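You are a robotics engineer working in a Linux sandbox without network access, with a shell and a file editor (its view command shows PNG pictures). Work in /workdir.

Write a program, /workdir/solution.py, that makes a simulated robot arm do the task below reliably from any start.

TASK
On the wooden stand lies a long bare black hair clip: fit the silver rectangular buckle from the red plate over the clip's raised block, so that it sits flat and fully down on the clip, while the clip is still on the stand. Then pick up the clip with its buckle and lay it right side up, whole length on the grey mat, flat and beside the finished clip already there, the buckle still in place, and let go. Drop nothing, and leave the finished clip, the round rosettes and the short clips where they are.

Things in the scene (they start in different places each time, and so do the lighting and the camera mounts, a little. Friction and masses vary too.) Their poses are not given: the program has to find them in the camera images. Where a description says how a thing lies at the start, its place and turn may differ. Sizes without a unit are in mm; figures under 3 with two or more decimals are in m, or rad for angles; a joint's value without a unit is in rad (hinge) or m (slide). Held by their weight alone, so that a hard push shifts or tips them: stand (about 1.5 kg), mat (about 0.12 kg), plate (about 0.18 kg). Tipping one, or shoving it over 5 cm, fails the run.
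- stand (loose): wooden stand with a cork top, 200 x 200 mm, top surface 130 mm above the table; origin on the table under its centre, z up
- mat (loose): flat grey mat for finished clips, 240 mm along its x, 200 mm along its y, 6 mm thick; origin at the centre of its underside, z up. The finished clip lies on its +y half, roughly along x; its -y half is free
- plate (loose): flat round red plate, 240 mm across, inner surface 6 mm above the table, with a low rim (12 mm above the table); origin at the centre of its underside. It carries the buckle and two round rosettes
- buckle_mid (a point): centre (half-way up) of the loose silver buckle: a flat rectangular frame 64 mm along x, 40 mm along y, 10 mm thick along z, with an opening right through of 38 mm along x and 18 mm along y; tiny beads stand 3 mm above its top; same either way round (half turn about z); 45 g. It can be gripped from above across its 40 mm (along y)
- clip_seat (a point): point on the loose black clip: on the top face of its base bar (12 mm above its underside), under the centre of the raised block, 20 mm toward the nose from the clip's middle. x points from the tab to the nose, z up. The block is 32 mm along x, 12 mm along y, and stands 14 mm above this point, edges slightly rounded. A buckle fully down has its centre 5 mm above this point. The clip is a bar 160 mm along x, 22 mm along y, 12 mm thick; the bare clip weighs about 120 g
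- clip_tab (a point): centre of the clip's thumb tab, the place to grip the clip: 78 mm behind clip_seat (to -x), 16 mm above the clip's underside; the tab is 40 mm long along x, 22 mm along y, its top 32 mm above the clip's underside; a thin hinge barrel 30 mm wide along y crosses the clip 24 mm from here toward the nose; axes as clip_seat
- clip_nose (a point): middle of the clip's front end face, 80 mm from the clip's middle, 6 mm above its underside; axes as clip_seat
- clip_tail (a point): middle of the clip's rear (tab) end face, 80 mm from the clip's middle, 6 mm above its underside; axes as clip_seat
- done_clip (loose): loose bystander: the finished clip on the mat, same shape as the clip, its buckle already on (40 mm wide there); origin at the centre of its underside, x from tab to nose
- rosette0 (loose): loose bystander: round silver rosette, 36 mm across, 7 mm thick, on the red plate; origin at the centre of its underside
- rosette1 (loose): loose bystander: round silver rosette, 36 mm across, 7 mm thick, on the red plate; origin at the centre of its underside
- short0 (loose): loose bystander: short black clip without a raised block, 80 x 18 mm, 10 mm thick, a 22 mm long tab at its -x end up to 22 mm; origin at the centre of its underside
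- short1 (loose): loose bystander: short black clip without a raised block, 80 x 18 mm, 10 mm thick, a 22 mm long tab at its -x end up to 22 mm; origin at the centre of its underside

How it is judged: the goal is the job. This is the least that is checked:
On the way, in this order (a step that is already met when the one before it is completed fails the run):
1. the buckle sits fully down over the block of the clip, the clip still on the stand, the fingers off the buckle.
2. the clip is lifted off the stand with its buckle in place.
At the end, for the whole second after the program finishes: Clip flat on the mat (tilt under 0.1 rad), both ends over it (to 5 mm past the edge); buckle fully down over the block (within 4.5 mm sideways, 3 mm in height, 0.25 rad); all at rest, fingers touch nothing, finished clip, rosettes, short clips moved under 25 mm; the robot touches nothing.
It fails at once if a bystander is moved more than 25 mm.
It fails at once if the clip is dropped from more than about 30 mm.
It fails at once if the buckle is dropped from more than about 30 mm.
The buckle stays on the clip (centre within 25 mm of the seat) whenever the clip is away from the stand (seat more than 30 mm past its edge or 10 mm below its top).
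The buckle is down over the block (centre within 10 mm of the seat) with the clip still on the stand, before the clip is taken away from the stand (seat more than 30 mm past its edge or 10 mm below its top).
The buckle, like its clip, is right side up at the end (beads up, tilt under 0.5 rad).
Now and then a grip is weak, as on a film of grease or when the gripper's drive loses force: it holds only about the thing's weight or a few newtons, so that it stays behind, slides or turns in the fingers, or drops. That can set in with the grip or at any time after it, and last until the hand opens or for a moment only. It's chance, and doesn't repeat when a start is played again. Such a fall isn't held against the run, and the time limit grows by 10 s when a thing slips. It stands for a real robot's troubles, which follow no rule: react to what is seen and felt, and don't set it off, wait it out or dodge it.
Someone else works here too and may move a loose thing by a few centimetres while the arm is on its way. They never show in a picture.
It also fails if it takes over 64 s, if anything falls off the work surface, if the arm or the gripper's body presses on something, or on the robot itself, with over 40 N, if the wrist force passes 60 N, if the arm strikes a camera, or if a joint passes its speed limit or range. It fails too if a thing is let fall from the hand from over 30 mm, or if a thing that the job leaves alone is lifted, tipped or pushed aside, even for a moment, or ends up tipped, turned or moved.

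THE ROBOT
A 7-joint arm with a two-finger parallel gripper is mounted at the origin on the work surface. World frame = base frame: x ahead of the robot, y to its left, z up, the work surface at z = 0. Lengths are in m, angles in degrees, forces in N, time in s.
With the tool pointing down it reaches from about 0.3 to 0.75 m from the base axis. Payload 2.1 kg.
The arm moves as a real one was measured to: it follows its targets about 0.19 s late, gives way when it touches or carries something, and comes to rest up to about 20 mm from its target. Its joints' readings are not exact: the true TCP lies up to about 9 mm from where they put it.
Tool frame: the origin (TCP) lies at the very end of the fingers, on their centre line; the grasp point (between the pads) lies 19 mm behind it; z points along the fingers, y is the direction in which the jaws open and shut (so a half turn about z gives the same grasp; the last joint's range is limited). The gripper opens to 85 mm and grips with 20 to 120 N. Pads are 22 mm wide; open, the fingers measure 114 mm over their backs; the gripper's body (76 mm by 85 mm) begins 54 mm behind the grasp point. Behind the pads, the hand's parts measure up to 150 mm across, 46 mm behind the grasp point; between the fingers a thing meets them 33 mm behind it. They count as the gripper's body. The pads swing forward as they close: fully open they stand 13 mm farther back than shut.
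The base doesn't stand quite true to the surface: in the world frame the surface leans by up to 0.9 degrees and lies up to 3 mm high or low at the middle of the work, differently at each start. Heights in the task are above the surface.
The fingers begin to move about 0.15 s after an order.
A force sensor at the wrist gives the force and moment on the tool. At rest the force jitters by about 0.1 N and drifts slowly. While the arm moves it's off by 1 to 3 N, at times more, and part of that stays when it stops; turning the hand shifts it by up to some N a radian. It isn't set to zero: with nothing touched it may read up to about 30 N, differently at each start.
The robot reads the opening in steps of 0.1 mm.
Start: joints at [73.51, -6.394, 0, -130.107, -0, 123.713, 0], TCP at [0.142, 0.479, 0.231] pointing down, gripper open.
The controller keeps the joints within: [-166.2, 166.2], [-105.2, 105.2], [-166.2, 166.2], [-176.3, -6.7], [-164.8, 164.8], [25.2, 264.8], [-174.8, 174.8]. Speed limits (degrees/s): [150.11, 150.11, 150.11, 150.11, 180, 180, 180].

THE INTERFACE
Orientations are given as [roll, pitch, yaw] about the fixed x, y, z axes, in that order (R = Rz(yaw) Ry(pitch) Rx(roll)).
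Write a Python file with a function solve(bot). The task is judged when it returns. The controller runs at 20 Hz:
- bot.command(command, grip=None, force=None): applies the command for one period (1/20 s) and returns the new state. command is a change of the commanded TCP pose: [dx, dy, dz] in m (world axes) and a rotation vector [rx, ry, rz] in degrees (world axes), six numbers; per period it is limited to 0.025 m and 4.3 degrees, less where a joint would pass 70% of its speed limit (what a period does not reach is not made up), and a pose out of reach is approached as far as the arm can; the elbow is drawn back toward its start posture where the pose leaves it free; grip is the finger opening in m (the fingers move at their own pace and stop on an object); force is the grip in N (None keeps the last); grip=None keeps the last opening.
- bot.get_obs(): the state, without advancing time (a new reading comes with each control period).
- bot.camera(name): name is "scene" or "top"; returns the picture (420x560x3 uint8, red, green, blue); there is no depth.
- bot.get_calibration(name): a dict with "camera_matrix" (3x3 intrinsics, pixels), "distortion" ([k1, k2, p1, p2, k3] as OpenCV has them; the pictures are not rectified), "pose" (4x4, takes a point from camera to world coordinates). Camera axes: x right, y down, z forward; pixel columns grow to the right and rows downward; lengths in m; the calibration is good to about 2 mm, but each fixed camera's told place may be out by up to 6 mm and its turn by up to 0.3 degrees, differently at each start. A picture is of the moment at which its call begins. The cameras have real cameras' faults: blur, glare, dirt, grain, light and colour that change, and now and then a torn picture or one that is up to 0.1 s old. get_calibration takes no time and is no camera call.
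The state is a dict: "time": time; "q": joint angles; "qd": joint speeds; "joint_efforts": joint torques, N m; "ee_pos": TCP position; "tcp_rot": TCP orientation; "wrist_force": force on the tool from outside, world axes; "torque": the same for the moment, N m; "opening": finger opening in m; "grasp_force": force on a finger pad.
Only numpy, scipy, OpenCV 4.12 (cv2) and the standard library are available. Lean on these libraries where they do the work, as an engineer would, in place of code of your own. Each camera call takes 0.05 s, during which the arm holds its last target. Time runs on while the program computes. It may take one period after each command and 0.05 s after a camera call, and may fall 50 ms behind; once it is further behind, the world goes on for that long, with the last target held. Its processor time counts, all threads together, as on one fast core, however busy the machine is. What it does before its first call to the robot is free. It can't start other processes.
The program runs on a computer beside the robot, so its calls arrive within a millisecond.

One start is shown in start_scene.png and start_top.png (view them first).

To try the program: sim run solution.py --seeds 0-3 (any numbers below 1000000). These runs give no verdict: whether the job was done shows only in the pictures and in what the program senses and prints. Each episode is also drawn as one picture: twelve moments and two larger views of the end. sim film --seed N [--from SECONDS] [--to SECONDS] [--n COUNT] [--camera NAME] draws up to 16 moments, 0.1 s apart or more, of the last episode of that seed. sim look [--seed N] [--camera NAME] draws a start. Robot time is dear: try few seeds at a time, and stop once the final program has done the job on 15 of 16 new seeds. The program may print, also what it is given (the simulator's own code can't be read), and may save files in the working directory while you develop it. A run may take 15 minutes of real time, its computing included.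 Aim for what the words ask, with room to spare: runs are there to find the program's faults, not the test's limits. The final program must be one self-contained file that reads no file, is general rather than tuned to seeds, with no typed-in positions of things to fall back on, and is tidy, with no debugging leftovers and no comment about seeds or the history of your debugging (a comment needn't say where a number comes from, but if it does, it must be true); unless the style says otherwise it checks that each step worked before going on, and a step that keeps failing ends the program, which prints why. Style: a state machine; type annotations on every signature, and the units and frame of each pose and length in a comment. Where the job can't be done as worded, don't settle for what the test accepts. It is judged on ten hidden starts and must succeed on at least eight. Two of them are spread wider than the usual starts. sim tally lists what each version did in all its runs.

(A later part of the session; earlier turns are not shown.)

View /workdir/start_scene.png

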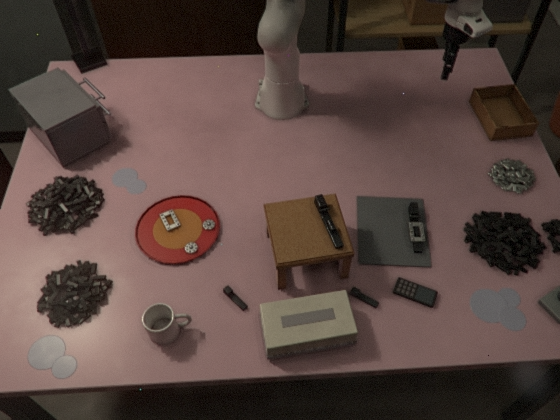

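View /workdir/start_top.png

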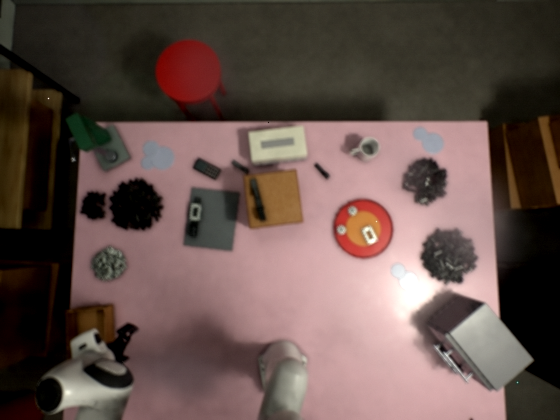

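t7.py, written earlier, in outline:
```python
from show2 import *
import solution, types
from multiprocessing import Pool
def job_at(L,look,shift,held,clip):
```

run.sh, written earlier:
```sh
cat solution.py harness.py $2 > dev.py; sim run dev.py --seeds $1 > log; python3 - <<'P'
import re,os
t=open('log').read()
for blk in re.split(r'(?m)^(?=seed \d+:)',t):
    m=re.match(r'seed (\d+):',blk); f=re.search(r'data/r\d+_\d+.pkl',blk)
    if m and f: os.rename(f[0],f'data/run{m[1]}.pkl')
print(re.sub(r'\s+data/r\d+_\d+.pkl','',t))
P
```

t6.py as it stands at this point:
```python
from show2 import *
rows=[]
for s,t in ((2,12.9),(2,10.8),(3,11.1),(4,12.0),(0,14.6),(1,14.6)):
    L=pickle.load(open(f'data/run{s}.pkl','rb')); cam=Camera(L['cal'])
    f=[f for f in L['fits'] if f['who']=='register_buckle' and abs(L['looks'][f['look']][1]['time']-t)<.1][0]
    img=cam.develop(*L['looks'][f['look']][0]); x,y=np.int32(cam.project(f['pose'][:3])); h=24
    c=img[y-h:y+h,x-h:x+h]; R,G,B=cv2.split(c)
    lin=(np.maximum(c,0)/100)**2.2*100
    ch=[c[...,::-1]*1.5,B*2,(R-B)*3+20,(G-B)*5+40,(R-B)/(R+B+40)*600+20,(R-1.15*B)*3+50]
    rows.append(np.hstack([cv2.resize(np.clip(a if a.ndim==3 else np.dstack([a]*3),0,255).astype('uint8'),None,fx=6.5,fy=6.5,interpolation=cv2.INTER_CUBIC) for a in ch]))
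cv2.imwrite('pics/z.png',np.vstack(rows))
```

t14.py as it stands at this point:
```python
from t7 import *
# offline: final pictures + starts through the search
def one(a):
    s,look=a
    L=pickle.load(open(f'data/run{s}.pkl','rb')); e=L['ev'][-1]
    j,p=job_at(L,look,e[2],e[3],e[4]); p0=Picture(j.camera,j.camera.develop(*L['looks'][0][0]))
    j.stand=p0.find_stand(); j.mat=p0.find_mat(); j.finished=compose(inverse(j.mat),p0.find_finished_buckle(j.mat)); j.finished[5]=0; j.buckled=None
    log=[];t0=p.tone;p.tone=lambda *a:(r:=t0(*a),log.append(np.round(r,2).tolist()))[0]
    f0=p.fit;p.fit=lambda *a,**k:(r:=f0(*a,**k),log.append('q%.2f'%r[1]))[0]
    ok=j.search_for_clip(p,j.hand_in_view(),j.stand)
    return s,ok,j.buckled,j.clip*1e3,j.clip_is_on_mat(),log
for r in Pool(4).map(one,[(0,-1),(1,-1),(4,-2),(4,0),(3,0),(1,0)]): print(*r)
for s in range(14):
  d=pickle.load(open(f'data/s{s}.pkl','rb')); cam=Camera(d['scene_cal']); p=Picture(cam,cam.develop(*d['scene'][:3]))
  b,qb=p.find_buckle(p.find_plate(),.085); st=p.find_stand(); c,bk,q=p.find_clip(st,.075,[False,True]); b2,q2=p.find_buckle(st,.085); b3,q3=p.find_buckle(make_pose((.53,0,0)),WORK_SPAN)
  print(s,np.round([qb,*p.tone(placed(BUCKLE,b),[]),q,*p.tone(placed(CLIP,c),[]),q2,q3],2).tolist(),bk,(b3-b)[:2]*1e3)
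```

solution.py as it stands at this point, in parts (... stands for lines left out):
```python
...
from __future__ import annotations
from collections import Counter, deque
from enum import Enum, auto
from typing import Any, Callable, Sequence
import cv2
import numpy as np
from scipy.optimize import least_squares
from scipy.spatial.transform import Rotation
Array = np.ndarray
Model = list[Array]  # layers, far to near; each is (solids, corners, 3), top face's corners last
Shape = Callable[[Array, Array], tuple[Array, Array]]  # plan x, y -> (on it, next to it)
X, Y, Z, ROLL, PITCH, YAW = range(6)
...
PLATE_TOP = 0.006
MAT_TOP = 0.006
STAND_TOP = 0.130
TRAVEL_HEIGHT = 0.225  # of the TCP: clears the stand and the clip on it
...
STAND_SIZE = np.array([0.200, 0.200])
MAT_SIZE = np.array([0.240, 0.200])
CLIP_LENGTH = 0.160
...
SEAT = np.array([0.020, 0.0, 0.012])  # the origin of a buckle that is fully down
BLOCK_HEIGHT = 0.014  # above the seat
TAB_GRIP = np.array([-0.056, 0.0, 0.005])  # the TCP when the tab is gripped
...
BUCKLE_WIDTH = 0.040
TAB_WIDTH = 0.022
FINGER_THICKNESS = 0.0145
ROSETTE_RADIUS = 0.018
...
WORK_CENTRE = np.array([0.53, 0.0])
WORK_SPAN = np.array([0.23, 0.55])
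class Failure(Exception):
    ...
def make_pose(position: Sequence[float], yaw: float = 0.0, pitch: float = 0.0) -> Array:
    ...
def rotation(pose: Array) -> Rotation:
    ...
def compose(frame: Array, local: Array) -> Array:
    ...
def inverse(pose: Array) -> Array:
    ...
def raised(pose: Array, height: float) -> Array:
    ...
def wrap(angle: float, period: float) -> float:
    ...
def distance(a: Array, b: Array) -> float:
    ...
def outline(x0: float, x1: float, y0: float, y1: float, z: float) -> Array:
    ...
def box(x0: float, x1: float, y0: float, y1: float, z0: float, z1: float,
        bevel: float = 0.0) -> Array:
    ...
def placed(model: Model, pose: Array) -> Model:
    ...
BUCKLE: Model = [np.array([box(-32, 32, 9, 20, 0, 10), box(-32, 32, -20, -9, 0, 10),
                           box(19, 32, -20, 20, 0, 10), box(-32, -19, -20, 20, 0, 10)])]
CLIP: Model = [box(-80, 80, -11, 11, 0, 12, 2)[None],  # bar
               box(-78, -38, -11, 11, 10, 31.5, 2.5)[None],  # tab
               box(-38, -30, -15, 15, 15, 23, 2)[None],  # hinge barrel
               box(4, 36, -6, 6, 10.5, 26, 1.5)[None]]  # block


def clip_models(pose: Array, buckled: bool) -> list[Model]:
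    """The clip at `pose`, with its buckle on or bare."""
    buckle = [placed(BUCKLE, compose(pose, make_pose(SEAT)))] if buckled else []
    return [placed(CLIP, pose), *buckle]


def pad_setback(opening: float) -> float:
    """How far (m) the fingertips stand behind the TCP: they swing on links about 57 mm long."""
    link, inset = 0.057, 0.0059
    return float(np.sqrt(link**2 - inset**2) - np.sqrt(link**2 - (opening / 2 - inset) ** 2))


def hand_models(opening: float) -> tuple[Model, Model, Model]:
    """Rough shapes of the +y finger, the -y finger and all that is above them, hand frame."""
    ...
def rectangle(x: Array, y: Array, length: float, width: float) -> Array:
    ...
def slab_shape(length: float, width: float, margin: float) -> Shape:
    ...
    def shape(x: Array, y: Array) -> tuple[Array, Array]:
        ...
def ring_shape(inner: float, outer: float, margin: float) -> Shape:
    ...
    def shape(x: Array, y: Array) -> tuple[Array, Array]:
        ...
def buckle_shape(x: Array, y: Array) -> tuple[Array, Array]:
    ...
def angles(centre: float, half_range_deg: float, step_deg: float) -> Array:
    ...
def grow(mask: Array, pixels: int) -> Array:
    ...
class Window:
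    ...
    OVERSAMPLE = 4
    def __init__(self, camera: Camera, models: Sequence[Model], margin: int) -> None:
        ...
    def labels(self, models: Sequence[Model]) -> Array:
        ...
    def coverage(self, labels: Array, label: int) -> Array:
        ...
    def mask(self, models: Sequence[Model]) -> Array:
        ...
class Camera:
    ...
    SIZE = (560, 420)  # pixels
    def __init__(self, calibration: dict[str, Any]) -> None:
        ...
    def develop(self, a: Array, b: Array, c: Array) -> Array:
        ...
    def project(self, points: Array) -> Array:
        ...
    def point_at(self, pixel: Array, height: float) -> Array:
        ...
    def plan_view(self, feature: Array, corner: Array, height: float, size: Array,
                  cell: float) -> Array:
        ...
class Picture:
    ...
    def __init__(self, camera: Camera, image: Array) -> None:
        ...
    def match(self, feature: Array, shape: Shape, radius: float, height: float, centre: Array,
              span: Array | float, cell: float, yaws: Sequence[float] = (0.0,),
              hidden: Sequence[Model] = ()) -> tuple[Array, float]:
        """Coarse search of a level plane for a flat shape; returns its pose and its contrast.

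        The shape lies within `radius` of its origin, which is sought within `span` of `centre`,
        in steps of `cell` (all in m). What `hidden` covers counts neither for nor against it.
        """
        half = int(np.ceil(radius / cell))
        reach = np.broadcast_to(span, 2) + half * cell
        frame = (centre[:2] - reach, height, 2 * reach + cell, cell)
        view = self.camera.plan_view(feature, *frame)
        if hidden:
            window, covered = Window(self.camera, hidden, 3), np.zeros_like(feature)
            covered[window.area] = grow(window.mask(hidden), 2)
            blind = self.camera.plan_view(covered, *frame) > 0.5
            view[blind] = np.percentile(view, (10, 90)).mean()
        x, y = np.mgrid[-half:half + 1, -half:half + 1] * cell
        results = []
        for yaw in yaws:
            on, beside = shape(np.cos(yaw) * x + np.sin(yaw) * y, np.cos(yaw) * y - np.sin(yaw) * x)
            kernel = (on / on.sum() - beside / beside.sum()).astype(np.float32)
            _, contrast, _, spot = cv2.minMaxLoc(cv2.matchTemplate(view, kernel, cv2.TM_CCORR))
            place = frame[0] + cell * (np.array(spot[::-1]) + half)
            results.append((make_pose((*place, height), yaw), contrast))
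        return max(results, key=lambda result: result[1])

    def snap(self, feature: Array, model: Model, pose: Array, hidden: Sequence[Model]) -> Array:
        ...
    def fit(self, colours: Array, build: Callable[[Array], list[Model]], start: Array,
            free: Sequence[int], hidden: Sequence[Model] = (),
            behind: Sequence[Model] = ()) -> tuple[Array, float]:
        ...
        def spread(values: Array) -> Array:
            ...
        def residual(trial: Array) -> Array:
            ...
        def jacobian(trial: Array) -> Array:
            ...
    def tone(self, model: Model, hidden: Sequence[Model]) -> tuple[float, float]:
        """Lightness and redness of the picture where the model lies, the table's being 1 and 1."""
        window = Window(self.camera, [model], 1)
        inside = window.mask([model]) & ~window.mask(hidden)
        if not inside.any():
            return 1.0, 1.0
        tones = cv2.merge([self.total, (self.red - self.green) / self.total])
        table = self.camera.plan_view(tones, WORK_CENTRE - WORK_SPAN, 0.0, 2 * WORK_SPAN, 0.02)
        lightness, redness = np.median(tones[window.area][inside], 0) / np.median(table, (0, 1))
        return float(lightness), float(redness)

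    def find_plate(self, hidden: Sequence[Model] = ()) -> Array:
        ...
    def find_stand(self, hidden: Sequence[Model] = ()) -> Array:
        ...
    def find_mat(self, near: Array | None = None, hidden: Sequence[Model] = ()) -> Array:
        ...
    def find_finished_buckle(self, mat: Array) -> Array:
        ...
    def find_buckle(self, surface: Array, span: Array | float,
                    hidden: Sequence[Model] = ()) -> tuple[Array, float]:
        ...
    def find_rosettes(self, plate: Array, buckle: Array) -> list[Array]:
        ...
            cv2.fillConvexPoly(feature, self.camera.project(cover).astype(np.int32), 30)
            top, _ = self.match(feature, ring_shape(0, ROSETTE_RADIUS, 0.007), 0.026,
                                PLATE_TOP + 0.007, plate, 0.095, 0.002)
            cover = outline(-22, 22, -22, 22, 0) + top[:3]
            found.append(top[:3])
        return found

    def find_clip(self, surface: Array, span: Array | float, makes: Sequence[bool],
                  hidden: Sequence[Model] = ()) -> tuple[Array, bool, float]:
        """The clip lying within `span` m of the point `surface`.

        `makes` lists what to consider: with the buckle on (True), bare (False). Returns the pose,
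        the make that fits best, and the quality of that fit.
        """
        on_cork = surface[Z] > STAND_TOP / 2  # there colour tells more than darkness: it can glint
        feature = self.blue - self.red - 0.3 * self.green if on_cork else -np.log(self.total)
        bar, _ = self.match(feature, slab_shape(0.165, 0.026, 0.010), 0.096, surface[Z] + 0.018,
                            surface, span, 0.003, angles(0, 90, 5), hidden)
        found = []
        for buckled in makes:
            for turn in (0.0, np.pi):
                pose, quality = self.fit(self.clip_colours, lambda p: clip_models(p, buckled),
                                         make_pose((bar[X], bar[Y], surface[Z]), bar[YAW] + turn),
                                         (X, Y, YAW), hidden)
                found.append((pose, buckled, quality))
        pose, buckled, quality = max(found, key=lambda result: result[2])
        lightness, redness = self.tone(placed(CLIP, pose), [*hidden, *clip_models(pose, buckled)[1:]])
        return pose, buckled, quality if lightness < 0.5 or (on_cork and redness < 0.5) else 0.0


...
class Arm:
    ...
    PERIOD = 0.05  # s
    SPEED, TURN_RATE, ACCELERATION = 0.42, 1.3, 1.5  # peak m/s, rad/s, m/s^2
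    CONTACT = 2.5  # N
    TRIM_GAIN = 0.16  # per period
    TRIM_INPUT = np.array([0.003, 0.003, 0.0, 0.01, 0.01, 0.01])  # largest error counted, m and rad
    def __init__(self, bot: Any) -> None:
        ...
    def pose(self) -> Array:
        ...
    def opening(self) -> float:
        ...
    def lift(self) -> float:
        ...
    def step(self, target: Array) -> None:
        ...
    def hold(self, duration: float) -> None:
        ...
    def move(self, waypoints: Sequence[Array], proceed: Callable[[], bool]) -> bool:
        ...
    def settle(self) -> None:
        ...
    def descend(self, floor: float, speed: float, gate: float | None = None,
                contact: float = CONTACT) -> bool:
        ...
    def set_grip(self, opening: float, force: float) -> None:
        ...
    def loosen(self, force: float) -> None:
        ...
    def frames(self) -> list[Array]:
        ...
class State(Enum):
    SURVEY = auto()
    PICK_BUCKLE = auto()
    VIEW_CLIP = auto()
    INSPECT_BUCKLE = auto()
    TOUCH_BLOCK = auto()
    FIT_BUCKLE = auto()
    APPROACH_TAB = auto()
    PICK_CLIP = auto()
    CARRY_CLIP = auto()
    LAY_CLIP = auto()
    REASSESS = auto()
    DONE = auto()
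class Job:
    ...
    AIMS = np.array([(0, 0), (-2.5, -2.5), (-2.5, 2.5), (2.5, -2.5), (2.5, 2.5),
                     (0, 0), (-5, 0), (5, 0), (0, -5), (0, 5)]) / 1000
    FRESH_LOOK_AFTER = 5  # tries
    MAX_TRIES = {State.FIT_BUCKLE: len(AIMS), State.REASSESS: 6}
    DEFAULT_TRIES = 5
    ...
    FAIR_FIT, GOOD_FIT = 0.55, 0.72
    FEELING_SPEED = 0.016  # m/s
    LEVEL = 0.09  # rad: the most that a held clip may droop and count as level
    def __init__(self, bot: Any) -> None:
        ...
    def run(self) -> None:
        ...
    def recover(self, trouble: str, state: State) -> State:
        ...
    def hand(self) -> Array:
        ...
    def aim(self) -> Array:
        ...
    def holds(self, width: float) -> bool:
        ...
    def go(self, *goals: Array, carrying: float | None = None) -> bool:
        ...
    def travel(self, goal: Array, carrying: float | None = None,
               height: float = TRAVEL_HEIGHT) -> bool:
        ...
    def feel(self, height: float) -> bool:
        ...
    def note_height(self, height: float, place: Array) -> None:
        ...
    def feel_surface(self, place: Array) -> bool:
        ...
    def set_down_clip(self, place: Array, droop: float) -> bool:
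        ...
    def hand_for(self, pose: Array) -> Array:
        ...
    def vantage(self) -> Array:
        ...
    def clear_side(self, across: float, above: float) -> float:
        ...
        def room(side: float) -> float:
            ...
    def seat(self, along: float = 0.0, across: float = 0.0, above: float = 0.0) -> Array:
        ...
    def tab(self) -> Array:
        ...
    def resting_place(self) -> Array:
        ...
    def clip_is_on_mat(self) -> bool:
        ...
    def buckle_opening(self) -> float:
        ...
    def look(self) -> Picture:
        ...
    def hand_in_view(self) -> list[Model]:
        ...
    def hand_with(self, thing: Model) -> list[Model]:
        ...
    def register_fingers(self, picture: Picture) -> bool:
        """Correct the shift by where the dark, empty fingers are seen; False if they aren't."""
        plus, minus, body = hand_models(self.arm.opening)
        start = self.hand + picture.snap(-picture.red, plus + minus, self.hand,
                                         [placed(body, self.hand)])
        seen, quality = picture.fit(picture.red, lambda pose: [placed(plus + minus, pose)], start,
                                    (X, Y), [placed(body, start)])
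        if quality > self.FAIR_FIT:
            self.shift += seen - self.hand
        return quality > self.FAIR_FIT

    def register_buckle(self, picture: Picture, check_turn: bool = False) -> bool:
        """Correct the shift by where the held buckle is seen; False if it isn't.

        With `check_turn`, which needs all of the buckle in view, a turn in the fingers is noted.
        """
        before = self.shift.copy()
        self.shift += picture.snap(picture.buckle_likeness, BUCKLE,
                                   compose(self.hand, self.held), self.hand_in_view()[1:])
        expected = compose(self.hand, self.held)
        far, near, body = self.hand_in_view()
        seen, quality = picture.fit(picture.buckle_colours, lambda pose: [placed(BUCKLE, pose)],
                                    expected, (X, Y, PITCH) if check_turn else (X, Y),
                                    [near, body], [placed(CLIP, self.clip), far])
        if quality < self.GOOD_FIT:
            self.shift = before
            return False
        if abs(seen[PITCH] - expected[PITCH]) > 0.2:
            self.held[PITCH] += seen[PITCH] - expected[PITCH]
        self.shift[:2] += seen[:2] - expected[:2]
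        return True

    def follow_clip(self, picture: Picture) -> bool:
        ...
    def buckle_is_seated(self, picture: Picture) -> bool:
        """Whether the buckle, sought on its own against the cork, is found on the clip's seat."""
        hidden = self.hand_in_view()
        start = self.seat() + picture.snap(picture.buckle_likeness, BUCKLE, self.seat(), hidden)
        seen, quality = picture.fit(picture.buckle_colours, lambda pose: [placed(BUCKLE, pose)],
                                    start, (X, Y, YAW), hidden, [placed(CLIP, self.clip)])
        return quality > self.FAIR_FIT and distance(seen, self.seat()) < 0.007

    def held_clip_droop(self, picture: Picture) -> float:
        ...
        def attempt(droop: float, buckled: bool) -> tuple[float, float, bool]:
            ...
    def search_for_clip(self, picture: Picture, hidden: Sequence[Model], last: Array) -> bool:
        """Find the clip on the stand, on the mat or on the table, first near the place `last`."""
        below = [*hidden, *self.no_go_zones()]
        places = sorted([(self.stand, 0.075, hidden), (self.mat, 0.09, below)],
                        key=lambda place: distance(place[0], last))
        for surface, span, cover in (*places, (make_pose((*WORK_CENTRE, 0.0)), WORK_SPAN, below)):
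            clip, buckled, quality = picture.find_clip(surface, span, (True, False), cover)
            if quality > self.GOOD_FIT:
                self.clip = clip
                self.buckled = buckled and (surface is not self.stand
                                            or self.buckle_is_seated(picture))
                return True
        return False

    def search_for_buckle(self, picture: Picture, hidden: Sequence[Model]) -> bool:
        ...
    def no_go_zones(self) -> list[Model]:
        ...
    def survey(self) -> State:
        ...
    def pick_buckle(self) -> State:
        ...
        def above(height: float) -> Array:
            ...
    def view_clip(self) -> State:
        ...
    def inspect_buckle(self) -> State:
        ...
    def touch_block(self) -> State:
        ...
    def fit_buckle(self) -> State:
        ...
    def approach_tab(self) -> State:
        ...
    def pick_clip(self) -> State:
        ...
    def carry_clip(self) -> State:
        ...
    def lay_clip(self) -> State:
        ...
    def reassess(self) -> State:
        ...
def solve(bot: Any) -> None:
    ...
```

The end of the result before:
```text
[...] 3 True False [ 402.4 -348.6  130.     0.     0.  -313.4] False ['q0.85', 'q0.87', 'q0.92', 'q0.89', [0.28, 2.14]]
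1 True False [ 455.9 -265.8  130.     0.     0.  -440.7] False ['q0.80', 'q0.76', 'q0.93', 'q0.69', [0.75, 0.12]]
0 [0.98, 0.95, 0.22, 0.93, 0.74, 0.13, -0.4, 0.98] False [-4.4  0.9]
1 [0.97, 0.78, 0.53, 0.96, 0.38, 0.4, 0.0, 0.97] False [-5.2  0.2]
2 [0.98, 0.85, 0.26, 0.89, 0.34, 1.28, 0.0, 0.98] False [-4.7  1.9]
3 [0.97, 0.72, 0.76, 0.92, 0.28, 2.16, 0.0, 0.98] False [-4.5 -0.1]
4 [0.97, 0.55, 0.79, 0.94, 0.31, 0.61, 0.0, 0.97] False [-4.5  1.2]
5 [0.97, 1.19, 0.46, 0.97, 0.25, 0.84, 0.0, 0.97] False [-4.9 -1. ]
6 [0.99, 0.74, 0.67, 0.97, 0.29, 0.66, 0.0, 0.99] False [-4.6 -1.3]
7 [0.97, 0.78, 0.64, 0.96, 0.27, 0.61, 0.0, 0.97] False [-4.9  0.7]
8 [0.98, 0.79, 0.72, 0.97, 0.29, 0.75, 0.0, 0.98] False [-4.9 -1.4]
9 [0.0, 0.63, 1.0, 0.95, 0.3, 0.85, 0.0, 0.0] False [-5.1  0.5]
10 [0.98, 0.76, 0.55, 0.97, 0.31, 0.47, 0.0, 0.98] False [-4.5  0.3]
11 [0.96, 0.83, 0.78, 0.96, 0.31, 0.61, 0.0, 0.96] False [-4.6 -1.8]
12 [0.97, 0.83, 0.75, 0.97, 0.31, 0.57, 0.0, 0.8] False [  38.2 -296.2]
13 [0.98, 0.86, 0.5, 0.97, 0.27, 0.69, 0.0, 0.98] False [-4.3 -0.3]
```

```bash
cd /workdir; python3 - <<'E'
s=open('solution.py').read()
s=s.replace('''        lightness, redness = np.median(tones[window.area][inside], 0) / np.median(table, (0, 1))
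        return float(lightness), float(redness)
''','''        lightness, redness = (tones[window.area][inside] / np.median(table, (0, 1))).T
        # Blur mixes the ground's colour into the edges, so the greyest quarter speaks for it.
        return float(np.median(lightness)), float(np.percentile(redness, 25))
''')
open('solution.py','w').write(s)
E
cat > t15.py <<'E'
from t7 import *
T=[]
for s,look in [(0,-1),(1,-1),(4,-2)]:
    L=pickle.load(open(f'data/run{s}.pkl','rb')); e=L['ev'][-1]
    j,p=job_at(L,look,e[2],e[3],e[4]); p0=Picture(j.camera,j.camera.develop(*L['looks'][0][0]))
    j.stand=p0.find_stand(); j.mat=p0.find_mat(); j.finished=compose(inverse(j.mat),p0.find_finished_buckle(j.mat)); j.finished[5]=0; j.buckled=None
    f0=p.fit; m0=p.match
    p.match=lambda *a,**k:(r:=m0(*a,**k),print('match',r[0]*1e3,r[1]))[0]
    def f(c,b,st,fr,hid=(),*a):
        r=f0(c,b,st,fr,hid,*a); T.append(tile(j.camera,L['looks'][look][0],dict(pose=r[0],models=b(r[0]),hidden=hid),'%.2f'%r[1],38,4,1.5)); return r
    p.fit=f
    p.find_clip(j.mat,.09,(True,False),[*j.hand_in_view(),*j.no_go_zones()])
sheet(T,4)
E
python3 t15.py
```

View /workdir/pics/z.png

```text
match [ 435. -430.   24.    0.    0.    0.] 0.4030228853225708
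match [531. 312.  24.   0.   0.   0.] 0.31333476305007935
match [ 490.  -321.    24.     0.     0.   261.8] 0.4055079519748688
```

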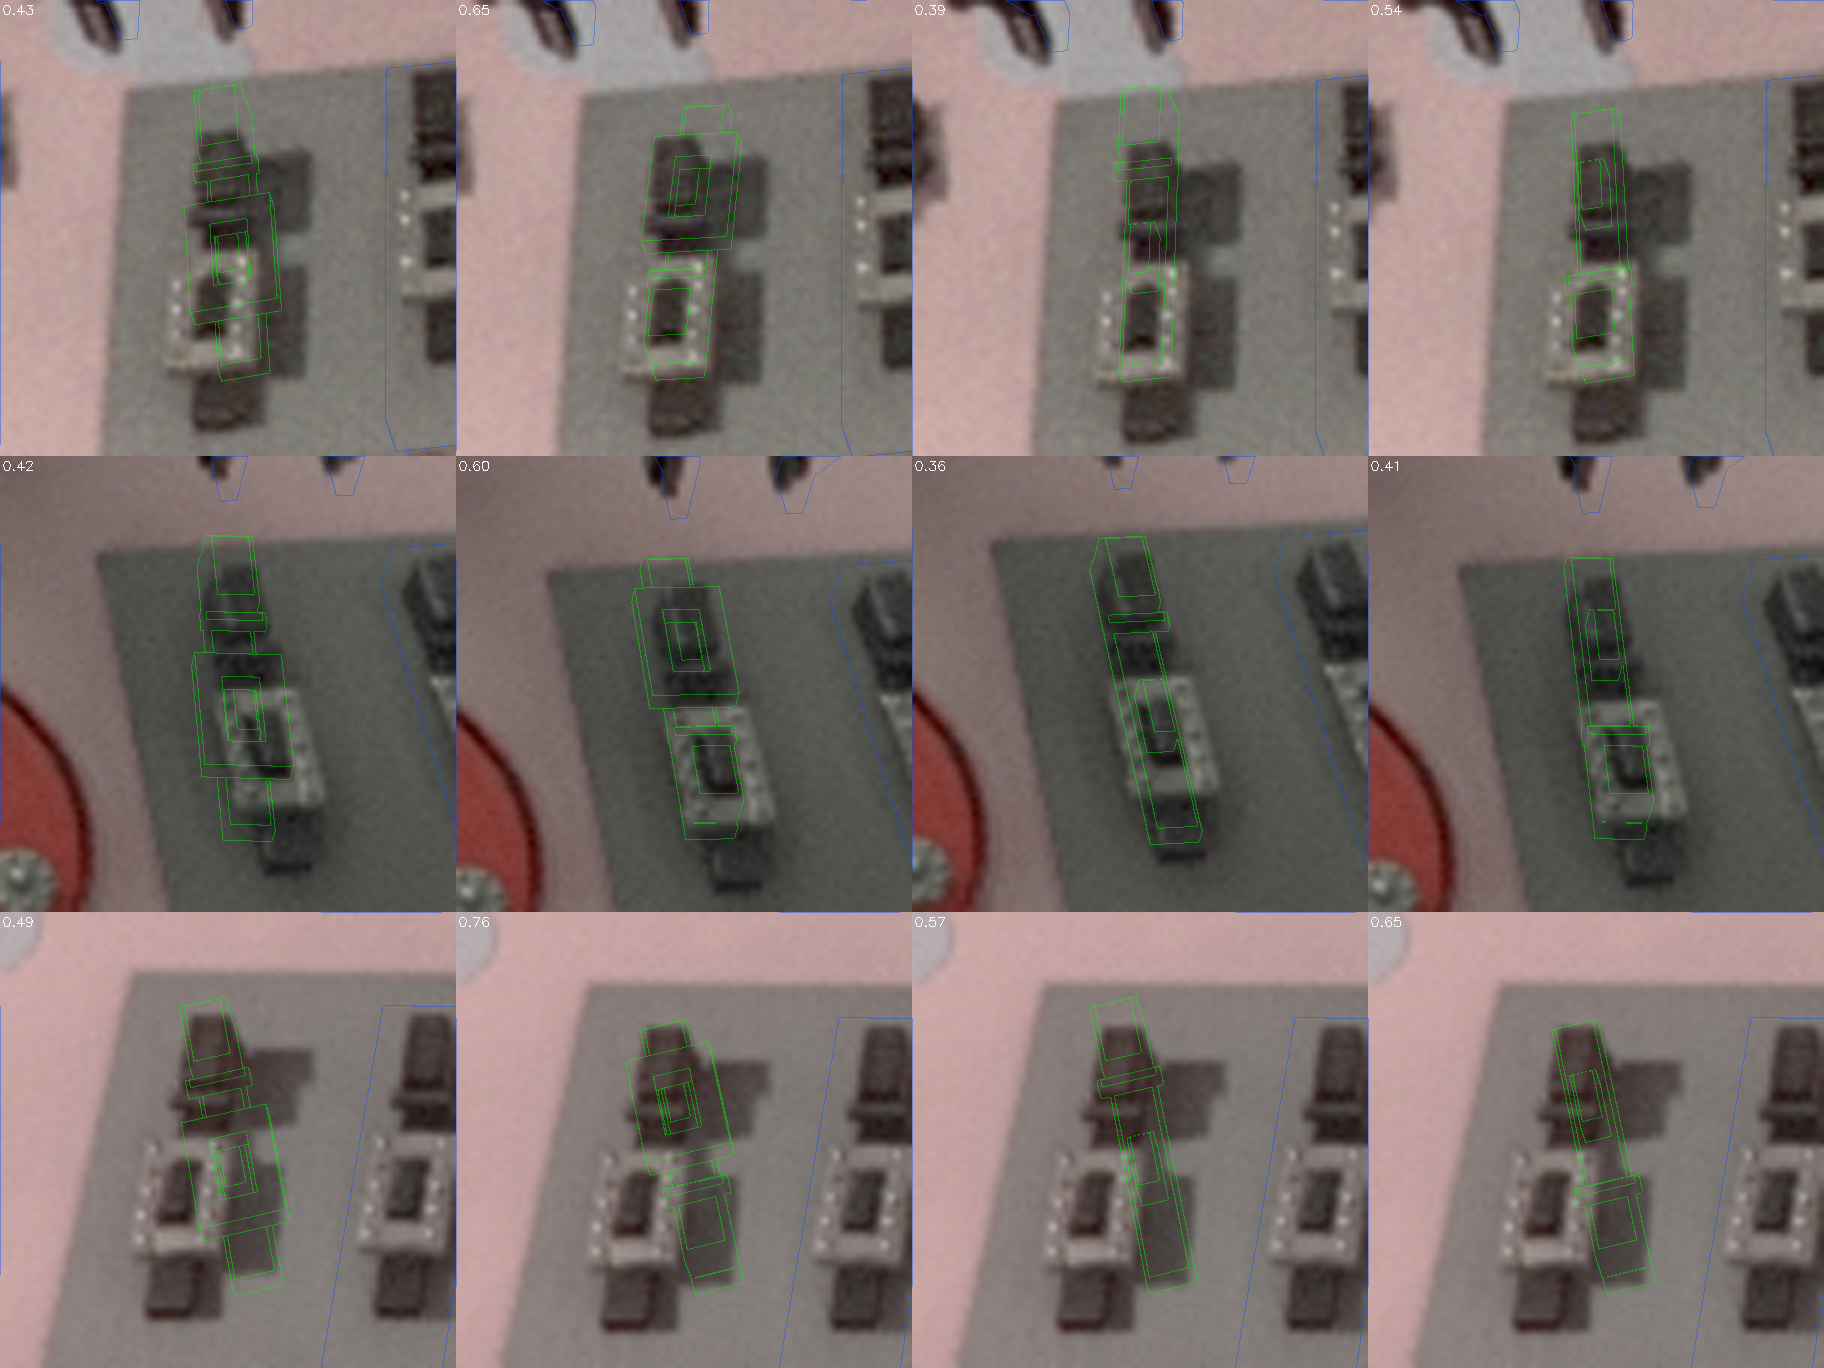

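```bash
cd /workdir; cat > ed.py <<'E'
s=open('solution.py').read()
def rep(a,b,n=1):
    global s
    assert s.count(a)>=1,a
    s=s.replace(a,b) if n==0 else s.replace(a,b,n)
def between(a,b,new):
    global s
    i=s.index(a); j=s.index(b,i); s=s[:i]+new+s[j:]
def save(): open('solution.py','w').write(s)
E
python3 - <<'E'
from ed import *
between("def clip_models(","def pad_setback(",'''def clip_models(pose: Array, buckled: bool) -> list[Model]:
    """The clip at `pose`; if buckled, then also the buckle and the block's top standing out."""
    if not buckled:
        return [placed(CLIP, pose)]
    return [placed(CLIP, pose), placed(BUCKLE, compose(pose, make_pose(SEAT))),
            placed(BLOCK_TOP, pose)]


''')
rep("  # block\n","  # block\nBLOCK_TOP: Model = [box(4, 36, -6, 6, 20, 26, 1.5)[None]]\n")
between("    def snap(","    def fit(",'''    def slide(self, feature: Array, window: Window, on: Array, beside: Array, pose: Array,
              span: float) -> tuple[Array, float]:
        """Slide two masks of a window over the feature, by up to about `span` m.

        Returns `pose`, moved level to where the feature is highest on the first mask as against
        the second, and that contrast.
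        """
        pixel = self.camera.project(pose[:3])
        reach = np.abs(self.camera.project(pose[:3] + span * np.eye(3)[:2]) - pixel).max(0)
        reach = np.ceil(reach).astype(int)
        kernel = (on / max(on.sum(), 1) - beside / max(beside.sum(), 1)).astype(np.float32)
        area = cv2.getRectSubPix(feature, tuple(int(n) for n in window.size + 2 * reach),
                                 tuple(window.origin + (np.array(window.size) - 1) / 2))
        _, contrast, _, spot = cv2.minMaxLoc(cv2.matchTemplate(area, kernel, cv2.TM_CCORR))
        return np.r_[self.camera.point_at(pixel + spot - reach, pose[Z]), pose[3:]], contrast

    def snap(self, feature: Array, model: Model, pose: Array, hidden: Sequence[Model]) -> Array:
        """The coarse pose near `pose` of a model that shows in the feature; `hidden` moves along."""
        models = [placed(model, pose)]
        window = Window(self.camera, models, 3)
        visible = ~window.mask(hidden)
        on = window.mask(models) & visible
        return self.slide(feature, window, on, grow(on, 2) & ~on & visible, pose, 0.025)[0]

    def covered(self, models: Sequence[Model]) -> Array:
        """The pixels of the whole picture that the models may hide."""
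        mask = np.zeros(self.red.shape, bool)
        if models:
            window = Window(self.camera, models, 3)
            mask[window.area] = grow(window.mask(models), 2)
        return mask

''')
between("        if hidden:\n            window, covered","        x, y = np.mgrid",'''        blind = self.camera.plan_view(self.covered(hidden).astype(np.float32), *frame) > 0.5
        view[blind] = np.percentile(view, (10, 90)).mean()
''')
between("    def find_clip(","# ------",'''    def find_clip(self, surface: Array, span: float, makes: Sequence[bool],
                  hidden: Sequence[Model] = ()) -> tuple[Array, bool, float]:
        """The clip lying within `span` m of the point `surface`.

        `makes` lists what to consider: with the buckle on (True), bare (False). Returns the pose,
        the make that fits best, and the quality of that fit.
        """
        on_cork = surface[Z] > STAND_TOP / 2  # there colour tells more than darkness: it can glint
        feature = self.blue - self.red - 0.3 * self.green if on_cork else -np.log(self.total)
        around = Window(self.camera, [placed([box(-90, 90, -90, 90, 0, 0)], surface)], 0).area
        feature[self.covered(hidden)] = np.percentile(feature[around], (5, 60)).mean()

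        def coarse(yaw: float, buckled: bool) -> tuple[Array, float]:
            pose = make_pose(surface, yaw)
            models = clip_models(pose, buckled)
            window = Window(self.camera, models, 4)
            labels = window.labels(models)
            whole = window.coverage(labels, 0) < 128
            black = whole & (window.coverage(labels, 3) / 2 + window.coverage(labels, 4) / 2 < 64)
            return self.slide(feature, window, black, grow(whole, 3) & ~black, pose, span)

        found = []
        for buckled in makes:
            for heading in (0.0, np.pi):
                start, _ = max((coarse(yaw, buckled) for yaw in angles(heading, 90, 6)),
                               key=lambda result: result[1])
                pose, quality = self.fit(self.clip_colours, lambda p: clip_models(p, buckled),
                                         start, (X, Y, YAW), hidden)
                lightness, redness = self.tone(placed(CLIP, pose),
                                               [*hidden, *clip_models(pose, buckled)[1:]])
                is_black = lightness < 0.55 or (on_cork and redness < 0.4)
                found.append((pose, buckled, quality if is_black else 0.0))
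        return max(found, key=lambda result: result[2])


''')
rep('''        start = self.hand + picture.snap(-picture.red, plus + minus, self.hand,
                                         [placed(body, self.hand)])
''','''        start = picture.snap(-picture.red, plus + minus, self.hand, [placed(body, self.hand)])
''')
rep('''        self.shift += picture.snap(picture.buckle_likeness, BUCKLE,
                                   compose(self.hand, self.held), self.hand_in_view()[1:])
        expected = compose(self.hand, self.held)
''','''        guess = compose(self.hand, self.held)
        expected = picture.snap(picture.buckle_likeness, BUCKLE, guess, self.hand_in_view()[1:])
        self.shift += expected - guess
''')
rep("start = self.seat() + picture.snap(","start = picture.snap(")
rep('''        for surface, span, cover in (*places, (make_pose((*WORK_CENTRE, 0.0)), WORK_SPAN, below)):
            clip,''','''        for surface, span, cover in (*places, (make_pose((*last[:2], 0.0)), 0.2, below)):
            clip,''')
save()
E
sed -i 's/j.search_for_clip(p,j.hand_in_view(),j.stand)/j.search_for_clip(p,j.hand_in_view(),j.stand)/' t14.py; sed -i 's/; c,bk,q=/; import time; t=time.time(); c,bk,q=/; s/,bk,(b3-b)/,bk,c[[0,1,5]]*[1e3,1e3,57.3],round(time.time()-t,2),(b3-b)/' t14.py; OMP_NUM_THREADS=1 python3 t14.py; python3 t15.py
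```

View /workdir/pics/z.png

```text
0 True True [ 479.  -426.8    6.     0.     0.    44.7] True ['q-2.18', [0.68, 0.96], 'q0.22', [0.33, 1.32], 'q0.19', [0.66, 1.31], 'q-1.11', [0.64, 1.32], 'q0.85', [0.32, 0.38], 'q0.55', [0.33, 0.27], 'q0.51', [0.35, 0.27], 'q0.16', [0.51, 0.19]]
1 True True [573.8 310.5   6.    0.    0.  -43.4] True ['q-1.62', [1.45, 0.24], 'q0.32', [0.54, 1.38], 'q-0.47', [0.98, 0.75], 'q-0.56', [1.13, 1.37], 'q0.81', [0.32, -0.22], 'q0.63', [0.34, -0.22], 'q0.48', [0.34, -0.22], 'q0.44', [0.39, -0.21]]
4 True True [ 502.6 -340.6    6.     0.     0.   -87.8] True ['q-0.18', [0.66, 1.02], 'q-0.36', [0.39, 1.36], 'q-1.71', [0.74, 1.08], 'q-2.66', [0.74, 1.18], 'q0.89', [0.36, 0.71], 'q-0.30', [0.4, 0.77], 'q0.58', [0.4, 0.41], 'q0.65', [0.4, 0.43]]
4 True False [482.7  16.5 130.    0.    0.  625.8] False ['q0.89', [0.3, 0.36], 'q0.67', [0.34, 0.58], 'q0.94', [0.3, 0.23], 'q0.86', [0.31, 0.23]]
3 True False [ 402.3 -348.5  130.     0.     0.  -317. ] False ['q0.58', [0.38, 1.45], 'q0.85', [0.28, 1.54], 'q0.93', [0.28, 1.62], 'q0.88', [0.28, 1.54]]
1 True False [ 455.9 -265.9  130.     0.     0.  -441.6] False ['q0.81', [0.67, -0.1], 'q0.67', [0.88, -0.05], 'q0.93', [0.76, -0.1], 'q0.75', [0.78, -0.08]]
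0 [0.98, 0.95, 0.0, 0.93, 0.74, -0.1, -0.4, 0.98] False [ 455.9 -265.9  -25.3] 0.41 [-4.4  0.9]
1 [0.97, 0.78, 0.34, 0.96, 0.38, 0.14, 0.0, 0.97] False [446.9 321.2  24.7] 0.37 [-5.2  0.2]
2 [0.98, 0.85, 0.1, 0.89, 0.34, 0.45, 0.0, 0.98] False [ 542.9 -106.3   36.3] 0.38 [-4.7  1.9]
3 [0.97, 0.72, 0.54, 0.93, 0.28, 1.65, 0.0, 0.98] False [ 402.2 -348.6  -18.2] 0.38 [-4.5 -0.1]
4 [0.97, 0.55, 0.56, 0.94, 0.3, 0.22, 0.0, 0.97] False [482.8  16.6  35.9] 0.38 [-4.5  1.2]
5 [0.97, 1.19, 0.29, 0.97, 0.25, 0.33, 0.0, 0.97] False [521.6 302.6 -13.4] 0.33 [-4.9 -1. ]
6 [0.99, 0.74, 0.51, 0.97, 0.29, 0.39, 0.0, 0.99] False [532.9 345.4 -28.7] 0.35 [-4.6 -1.3]
7 [0.97, 0.78, 0.41, 0.96, 0.27, 0.32, 0.0, 0.97] False [439.  415.6  41.3] 0.33 [-4.9  0.7]
8 [0.98, 0.79, 0.41, 0.97, 0.29, 0.35, 0.0, 0.98] False [558.3   1.8 -17.3] 0.35 [-4.9 -1.4]
9 [0.98, 0.63, 0.69, 0.95, 0.3, 0.43, 0.0, 0.98] False [504.1 361.4  23.2] 0.32 [-5.1  0.5]
10 [0.98, 0.76, 0.33, 0.97, 0.31, 0.11, 0.0, 0.98] False [410.3 363.7 -38.3] 0.34 [-4.5  0.3]
11 [0.96, 0.83, 0.52, 0.96, 0.31, 0.46, 0.0, 0.96] False [544.2 -22.    7.6] 0.35 [-4.6 -1.8]
12 [0.97, 0.83, 0.58, 0.97, 0.31, 0.24, 0.0, 0.8] False [450.6 357.9  -8.4] 0.36 [  38.2 -296.2]
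13 [0.98, 0.86, 0.31, 0.97, 0.27, 0.35, 0.0, 0.98] False [471.5 365.9  -2.7] 0.37 [-4.3 -0.3]
```

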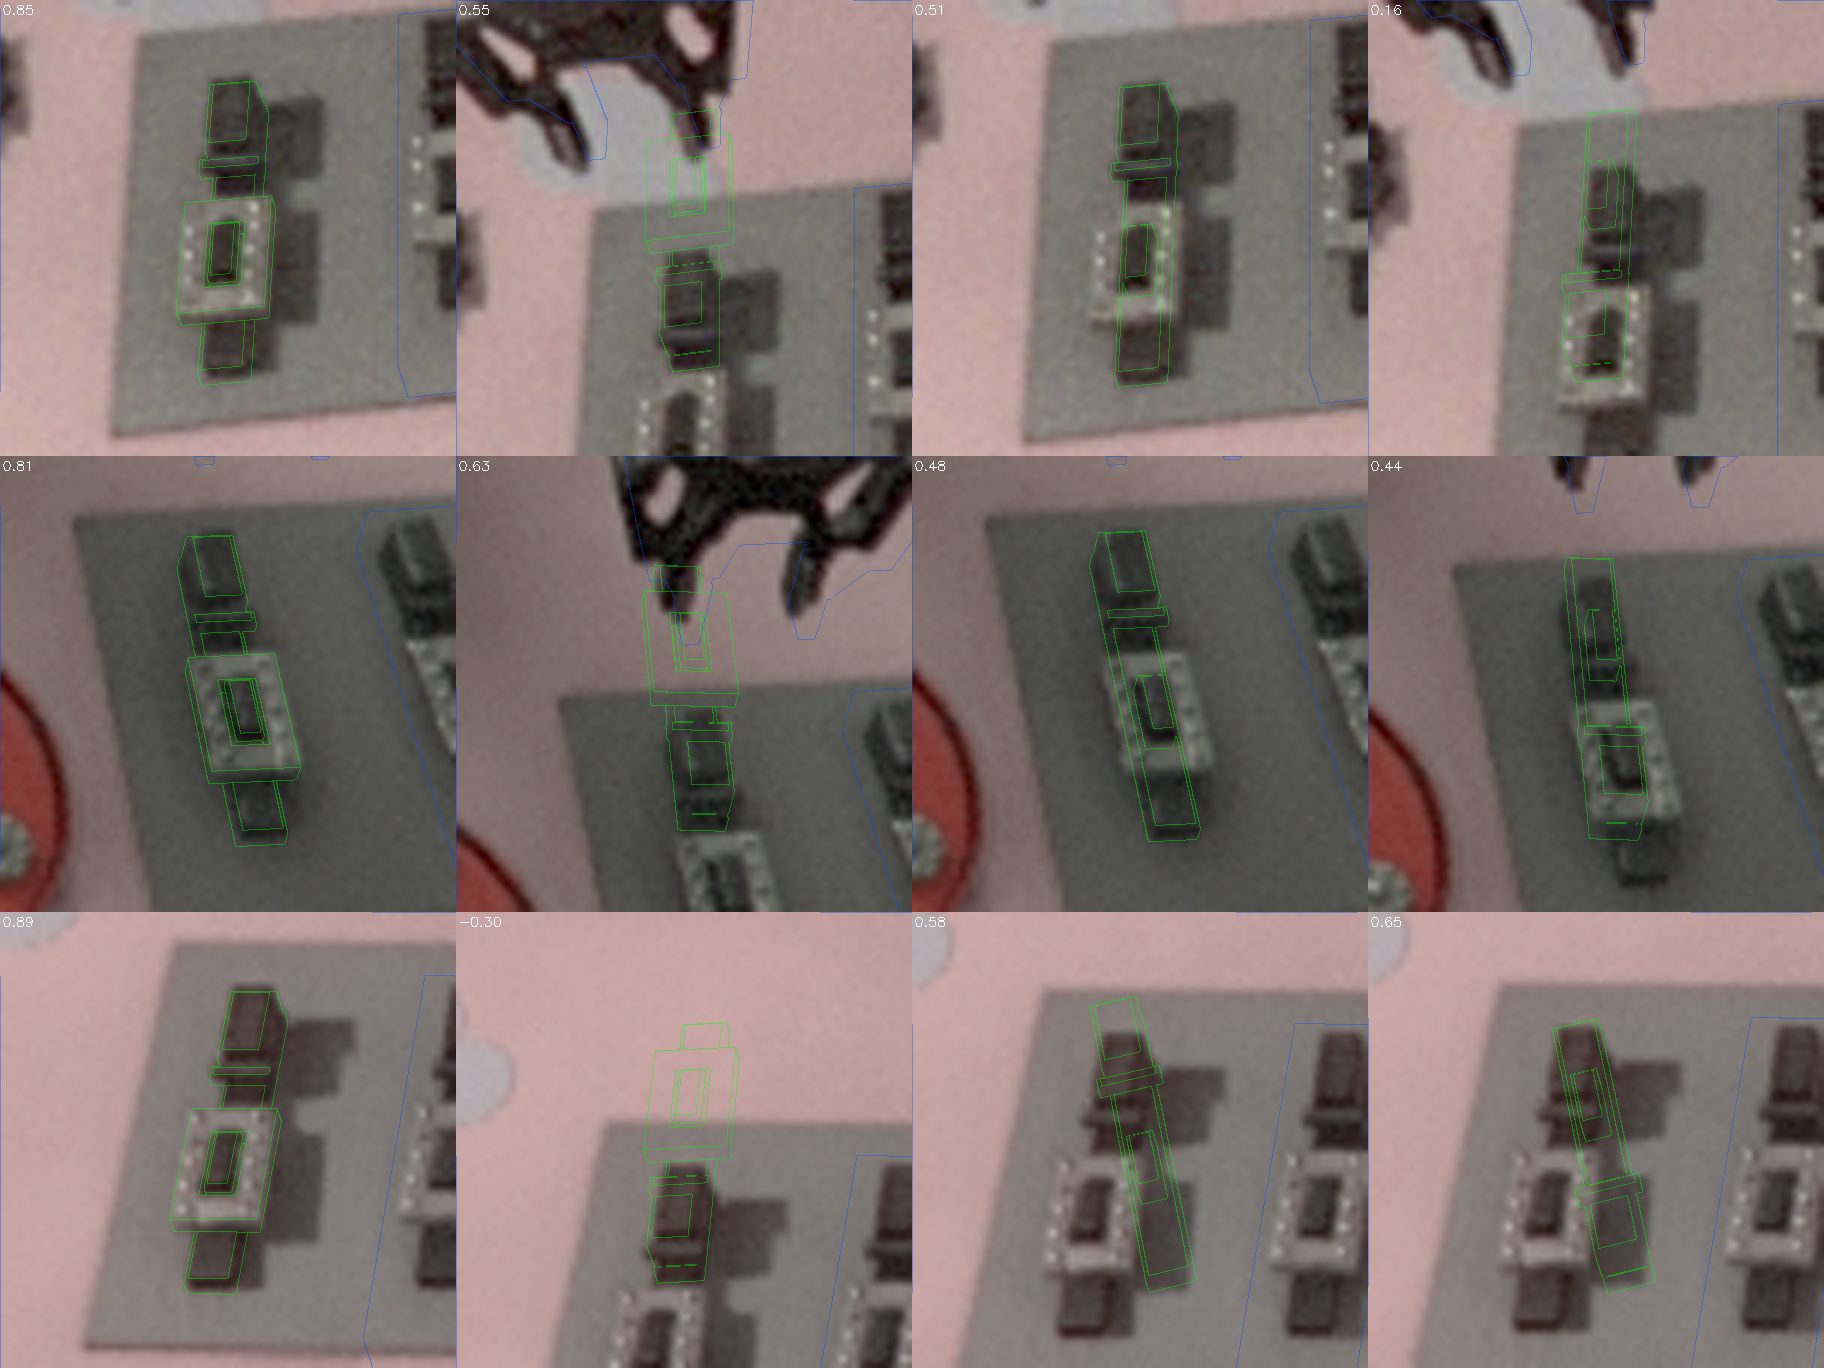

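```bash
cd /workdir; cat > summ.py <<'E'
import sys,pickle
from solution import *
np.set_printoptions(precision=1,suppress=True,linewidth=200)
for s in sys.argv[1:]:
  L=pickle.load(open(f'data/run{s}.pkl','rb')); o=[]
  for f in L['fits']:
    if f['who']=='find_clip' and (abs(f['pose'][5])>1.6 or f['look']==0): continue
    d=compose(inverse(f['start']),f['pose'])*[1e3,1e3,1e3,57,57,57]
    o.append(f"{f['who'][:12]}:{f['q']:.2f}"+(f"/p{np.degrees(f['pose'][4]):.0f}" if f['who']=='attempt' or abs(d[4])>.5 else ''))
  print(s,' '.join(o))
  ev=[e for e in L['ev'] if e[0]=='fit_buckle']; a=[f for f in L['fits'] if f['who']=='approach_tab']; b=[f for f in L['fits'] if f['who']=='buckle_is_seated']
  if ev and a and b:
    c=ev[-1][4]; U=np.array([1e3,1e3,57.3])
    print('   yaw',round(np.degrees(c[5])),'tries',len(ev),'shift',ev[-1][2][:3]*1e3,'held',round(ev[-1][3][0]*1e3,1),'clip moved',compose(inverse(c),a[0]['pose'])[[0,1,5]]*U,'buckle vs old seat',compose(inverse(c),b[0]['pose'])[[0,1,5]]*U-[20,0,0])
E
bash run.sh 2-5; python3 summ.py 2 3 4 5
```

```text
seed 2: ran (39.43 s, 4.98 s of it while the program computed)
  peaks (forces smoothed over 0.04 s; joint_speed as a share of its limit): {'wrist_N': 5.41, 'joint_speed': 0.63}
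  printed:
    15.4 s: the buckle caught on the block
    31.2 s: the clip is not to be seen lying upright
    32.4 s: the clip is not to be seen lying upright
    33.5 s: the clip is not to be seen lying upright
    34.6 s: the clip is not to be seen lying upright
    35.9 s: the clip is not to be seen lying upright
    37.2 s: the clip is not to be seen lying upright
    Stopped: step REASSESS keeps failing
    survey@0.0 pick_buckle@0.1 view_clip@6.4 touch_block@9.4 fit_buckle@13.3 fit_buckle@15.4 approach_tab@18.9 pick_clip@20.2 carry_clip@23.2 lay_clip@25.1 reassess@28.9 reassess@31.2 reassess@32.4 reassess@33.5 reassess@34.6 reassess@35.9
seed 3: ran (37.35 s, 1.45 s of it while the program computed)
  peaks (forces smoothed over 0.04 s; joint_speed as a share of its limit): {'wrist_N': 6.97, 'joint_speed': 0.46}
  printed:
    Done: the clip lies on the mat with its buckle on.
    survey@0.0 pick_buckle@0.1 view_clip@7.1 touch_block@9.5 fit_buckle@12.9 approach_tab@16.9 pick_clip@18.3 carry_clip@21.3 lay_clip@24.5 reassess@33.3
seed 4: ran (28.39 s, 0.99 s of it while the program computed)
  peaks (forces smoothed over 0.04 s; joint_speed as a share of its limit): {'wrist_N': 7.09, 'joint_speed': 0.38}
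  printed:
    Done: the clip lies on the mat with its buckle on.
    survey@0.0 pick_buckle@0.1 view_clip@5.8 touch_block@8.0 fit_buckle@11.5 approach_tab@14.8 pick_clip@16.2 carry_clip@19.2 lay_clip@21.1 reassess@24.5
seed 5: ran (30.95 s, 0.65 s of it while the program computed)
  peaks (forces smoothed over 0.04 s; joint_speed as a share of its limit): {'wrist_N': 10.15, 'joint_speed': 0.47}
  printed:
    Done: the clip lies on the mat with its buckle on.
    survey@0.0 pick_buckle@0.1 view_clip@7.5 touch_block@10.8 fit_buckle@13.9 approach_tab@17.3 pick_clip@18.7 carry_clip@21.6 lay_clip@23.4 reassess@27.2
seed 2 drawn, picture: /workdir/pics/film_25_2.png
seed 3 drawn, picture: /workdir/pics/film_25_3.png
seed 4 drawn, picture: /workdir/pics/film_25_4.png
seed 5 drawn, picture: /workdir/pics/film_25_5.png
4 run

2 find_buckle:0.98 register_fin:0.82 find_buckle:0.97 find_clip:0.89 register_buc:0.93 <genexpr>:0.91 <genexpr>:0.91 register_buc:0.92 <genexpr>:0.86 <genexpr>:0.88 <genexpr>:0.91 <genexpr>:0.91 approach_tab:0.88 buckle_is_se:0.93 attempt:0.87/p-1 attempt:0.90/p-3 attempt:0.80/p0 find_clip:-0.34 find_clip:0.56 find_clip:-1.65 find_clip:-1.65 find_clip:-0.34 find_clip:0.86 find_clip:-0.32 find_clip:0.56 find_clip:-1.61 find_clip:-1.44 find_clip:-0.42 find_clip:0.86 find_clip:-0.27 find_clip:0.47 find_clip:-1.60 find_clip:-1.92 find_clip:-0.41 find_clip:0.86 find_clip:-0.32 find_clip:0.47 find_clip:-1.60 find_clip:-1.81 find_clip:-0.42 find_clip:0.87 find_clip:-0.31 find_clip:0.56 find_clip:-1.62 find_clip:-1.70 find_clip:-0.42 find_clip:0.86 find_clip:-0.31 find_clip:0.57 find_clip:-1.53 find_clip:-2.45 find_clip:-0.44 find_clip:0.86
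   yaw 36 tries 2 shift [ 3.9 10.8  1. ] held 8.1 clip moved [-0.7 -0.2 -0.1] buckle vs old seat [-2.9 -1.1 -1.5]
3 find_buckle:0.98 register_fin:0.80 find_buckle:0.97 find_clip:0.93 register_buc:0.83 <genexpr>:0.89 <genexpr>:0.91 register_buc:0.82 <genexpr>:0.90 <genexpr>:0.88 approach_tab:0.93 buckle_is_se:0.91 attempt:0.94/p-0 attempt:0.82/p-4 attempt:0.38/p-2 attempt:0.27/p-12 attempt:0.38/p-2 attempt:0.22/p29 attempt:0.37/p32 attempt:0.24/p44 attempt:0.49/p45 attempt:0.21/p36 attempt:0.52/p53 attempt:0.22/p49 attempt:0.44/p50 attempt:0.23/p49 attempt:0.57/p73 attempt:0.40/p89 attempt:0.59/p74 attempt:0.32/p88 attempt:0.60/p72 find_clip:0.88 find_clip:0.44
   yaw -18 tries 1 shift [10.4  9.   6.2] held -5.2 clip moved [ 1.1 -0.9 -0.5] buckle vs old seat [ 1.9 -4.6  1.5]
4 find_buckle:0.97 register_fin:0.77 find_buckle:0.96 find_clip:0.94 register_buc:0.85 <genexpr>:0.95 <genexpr>:0.95 register_buc:0.90 <genexpr>:0.93 <genexpr>:0.94 approach_tab:0.85 buckle_is_se:0.95 attempt:0.81/p0 attempt:0.93/p2 attempt:0.83/p2 find_clip:0.90 find_clip:0.57
   yaw 36 tries 1 shift [-9.1  6.9 -3.9] held 0.7 clip moved [ 1.3 -0.1 -0.3] buckle vs old seat [ 1.9  0.9 -1. ]
5 find_buckle:0.97 register_fin:0.88 find_buckle:0.96 find_clip:0.97 register_buc:0.95 <genexpr>:0.97 <genexpr>:0.98 register_buc:0.94 <genexpr>:0.91 <genexpr>:0.96 approach_tab:0.96 buckle_is_se:0.96 attempt:0.96/p-2 attempt:0.92/p1 attempt:0.83/p1 find_clip:0.86 find_clip:0.55
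   yaw -13 tries 1 shift [-10.8   3.5  -3. ] held 0.5 clip moved [ 0.3 -0.4 -0. ] buckle vs old seat [ 0.2 -1.1 -0.4]
```

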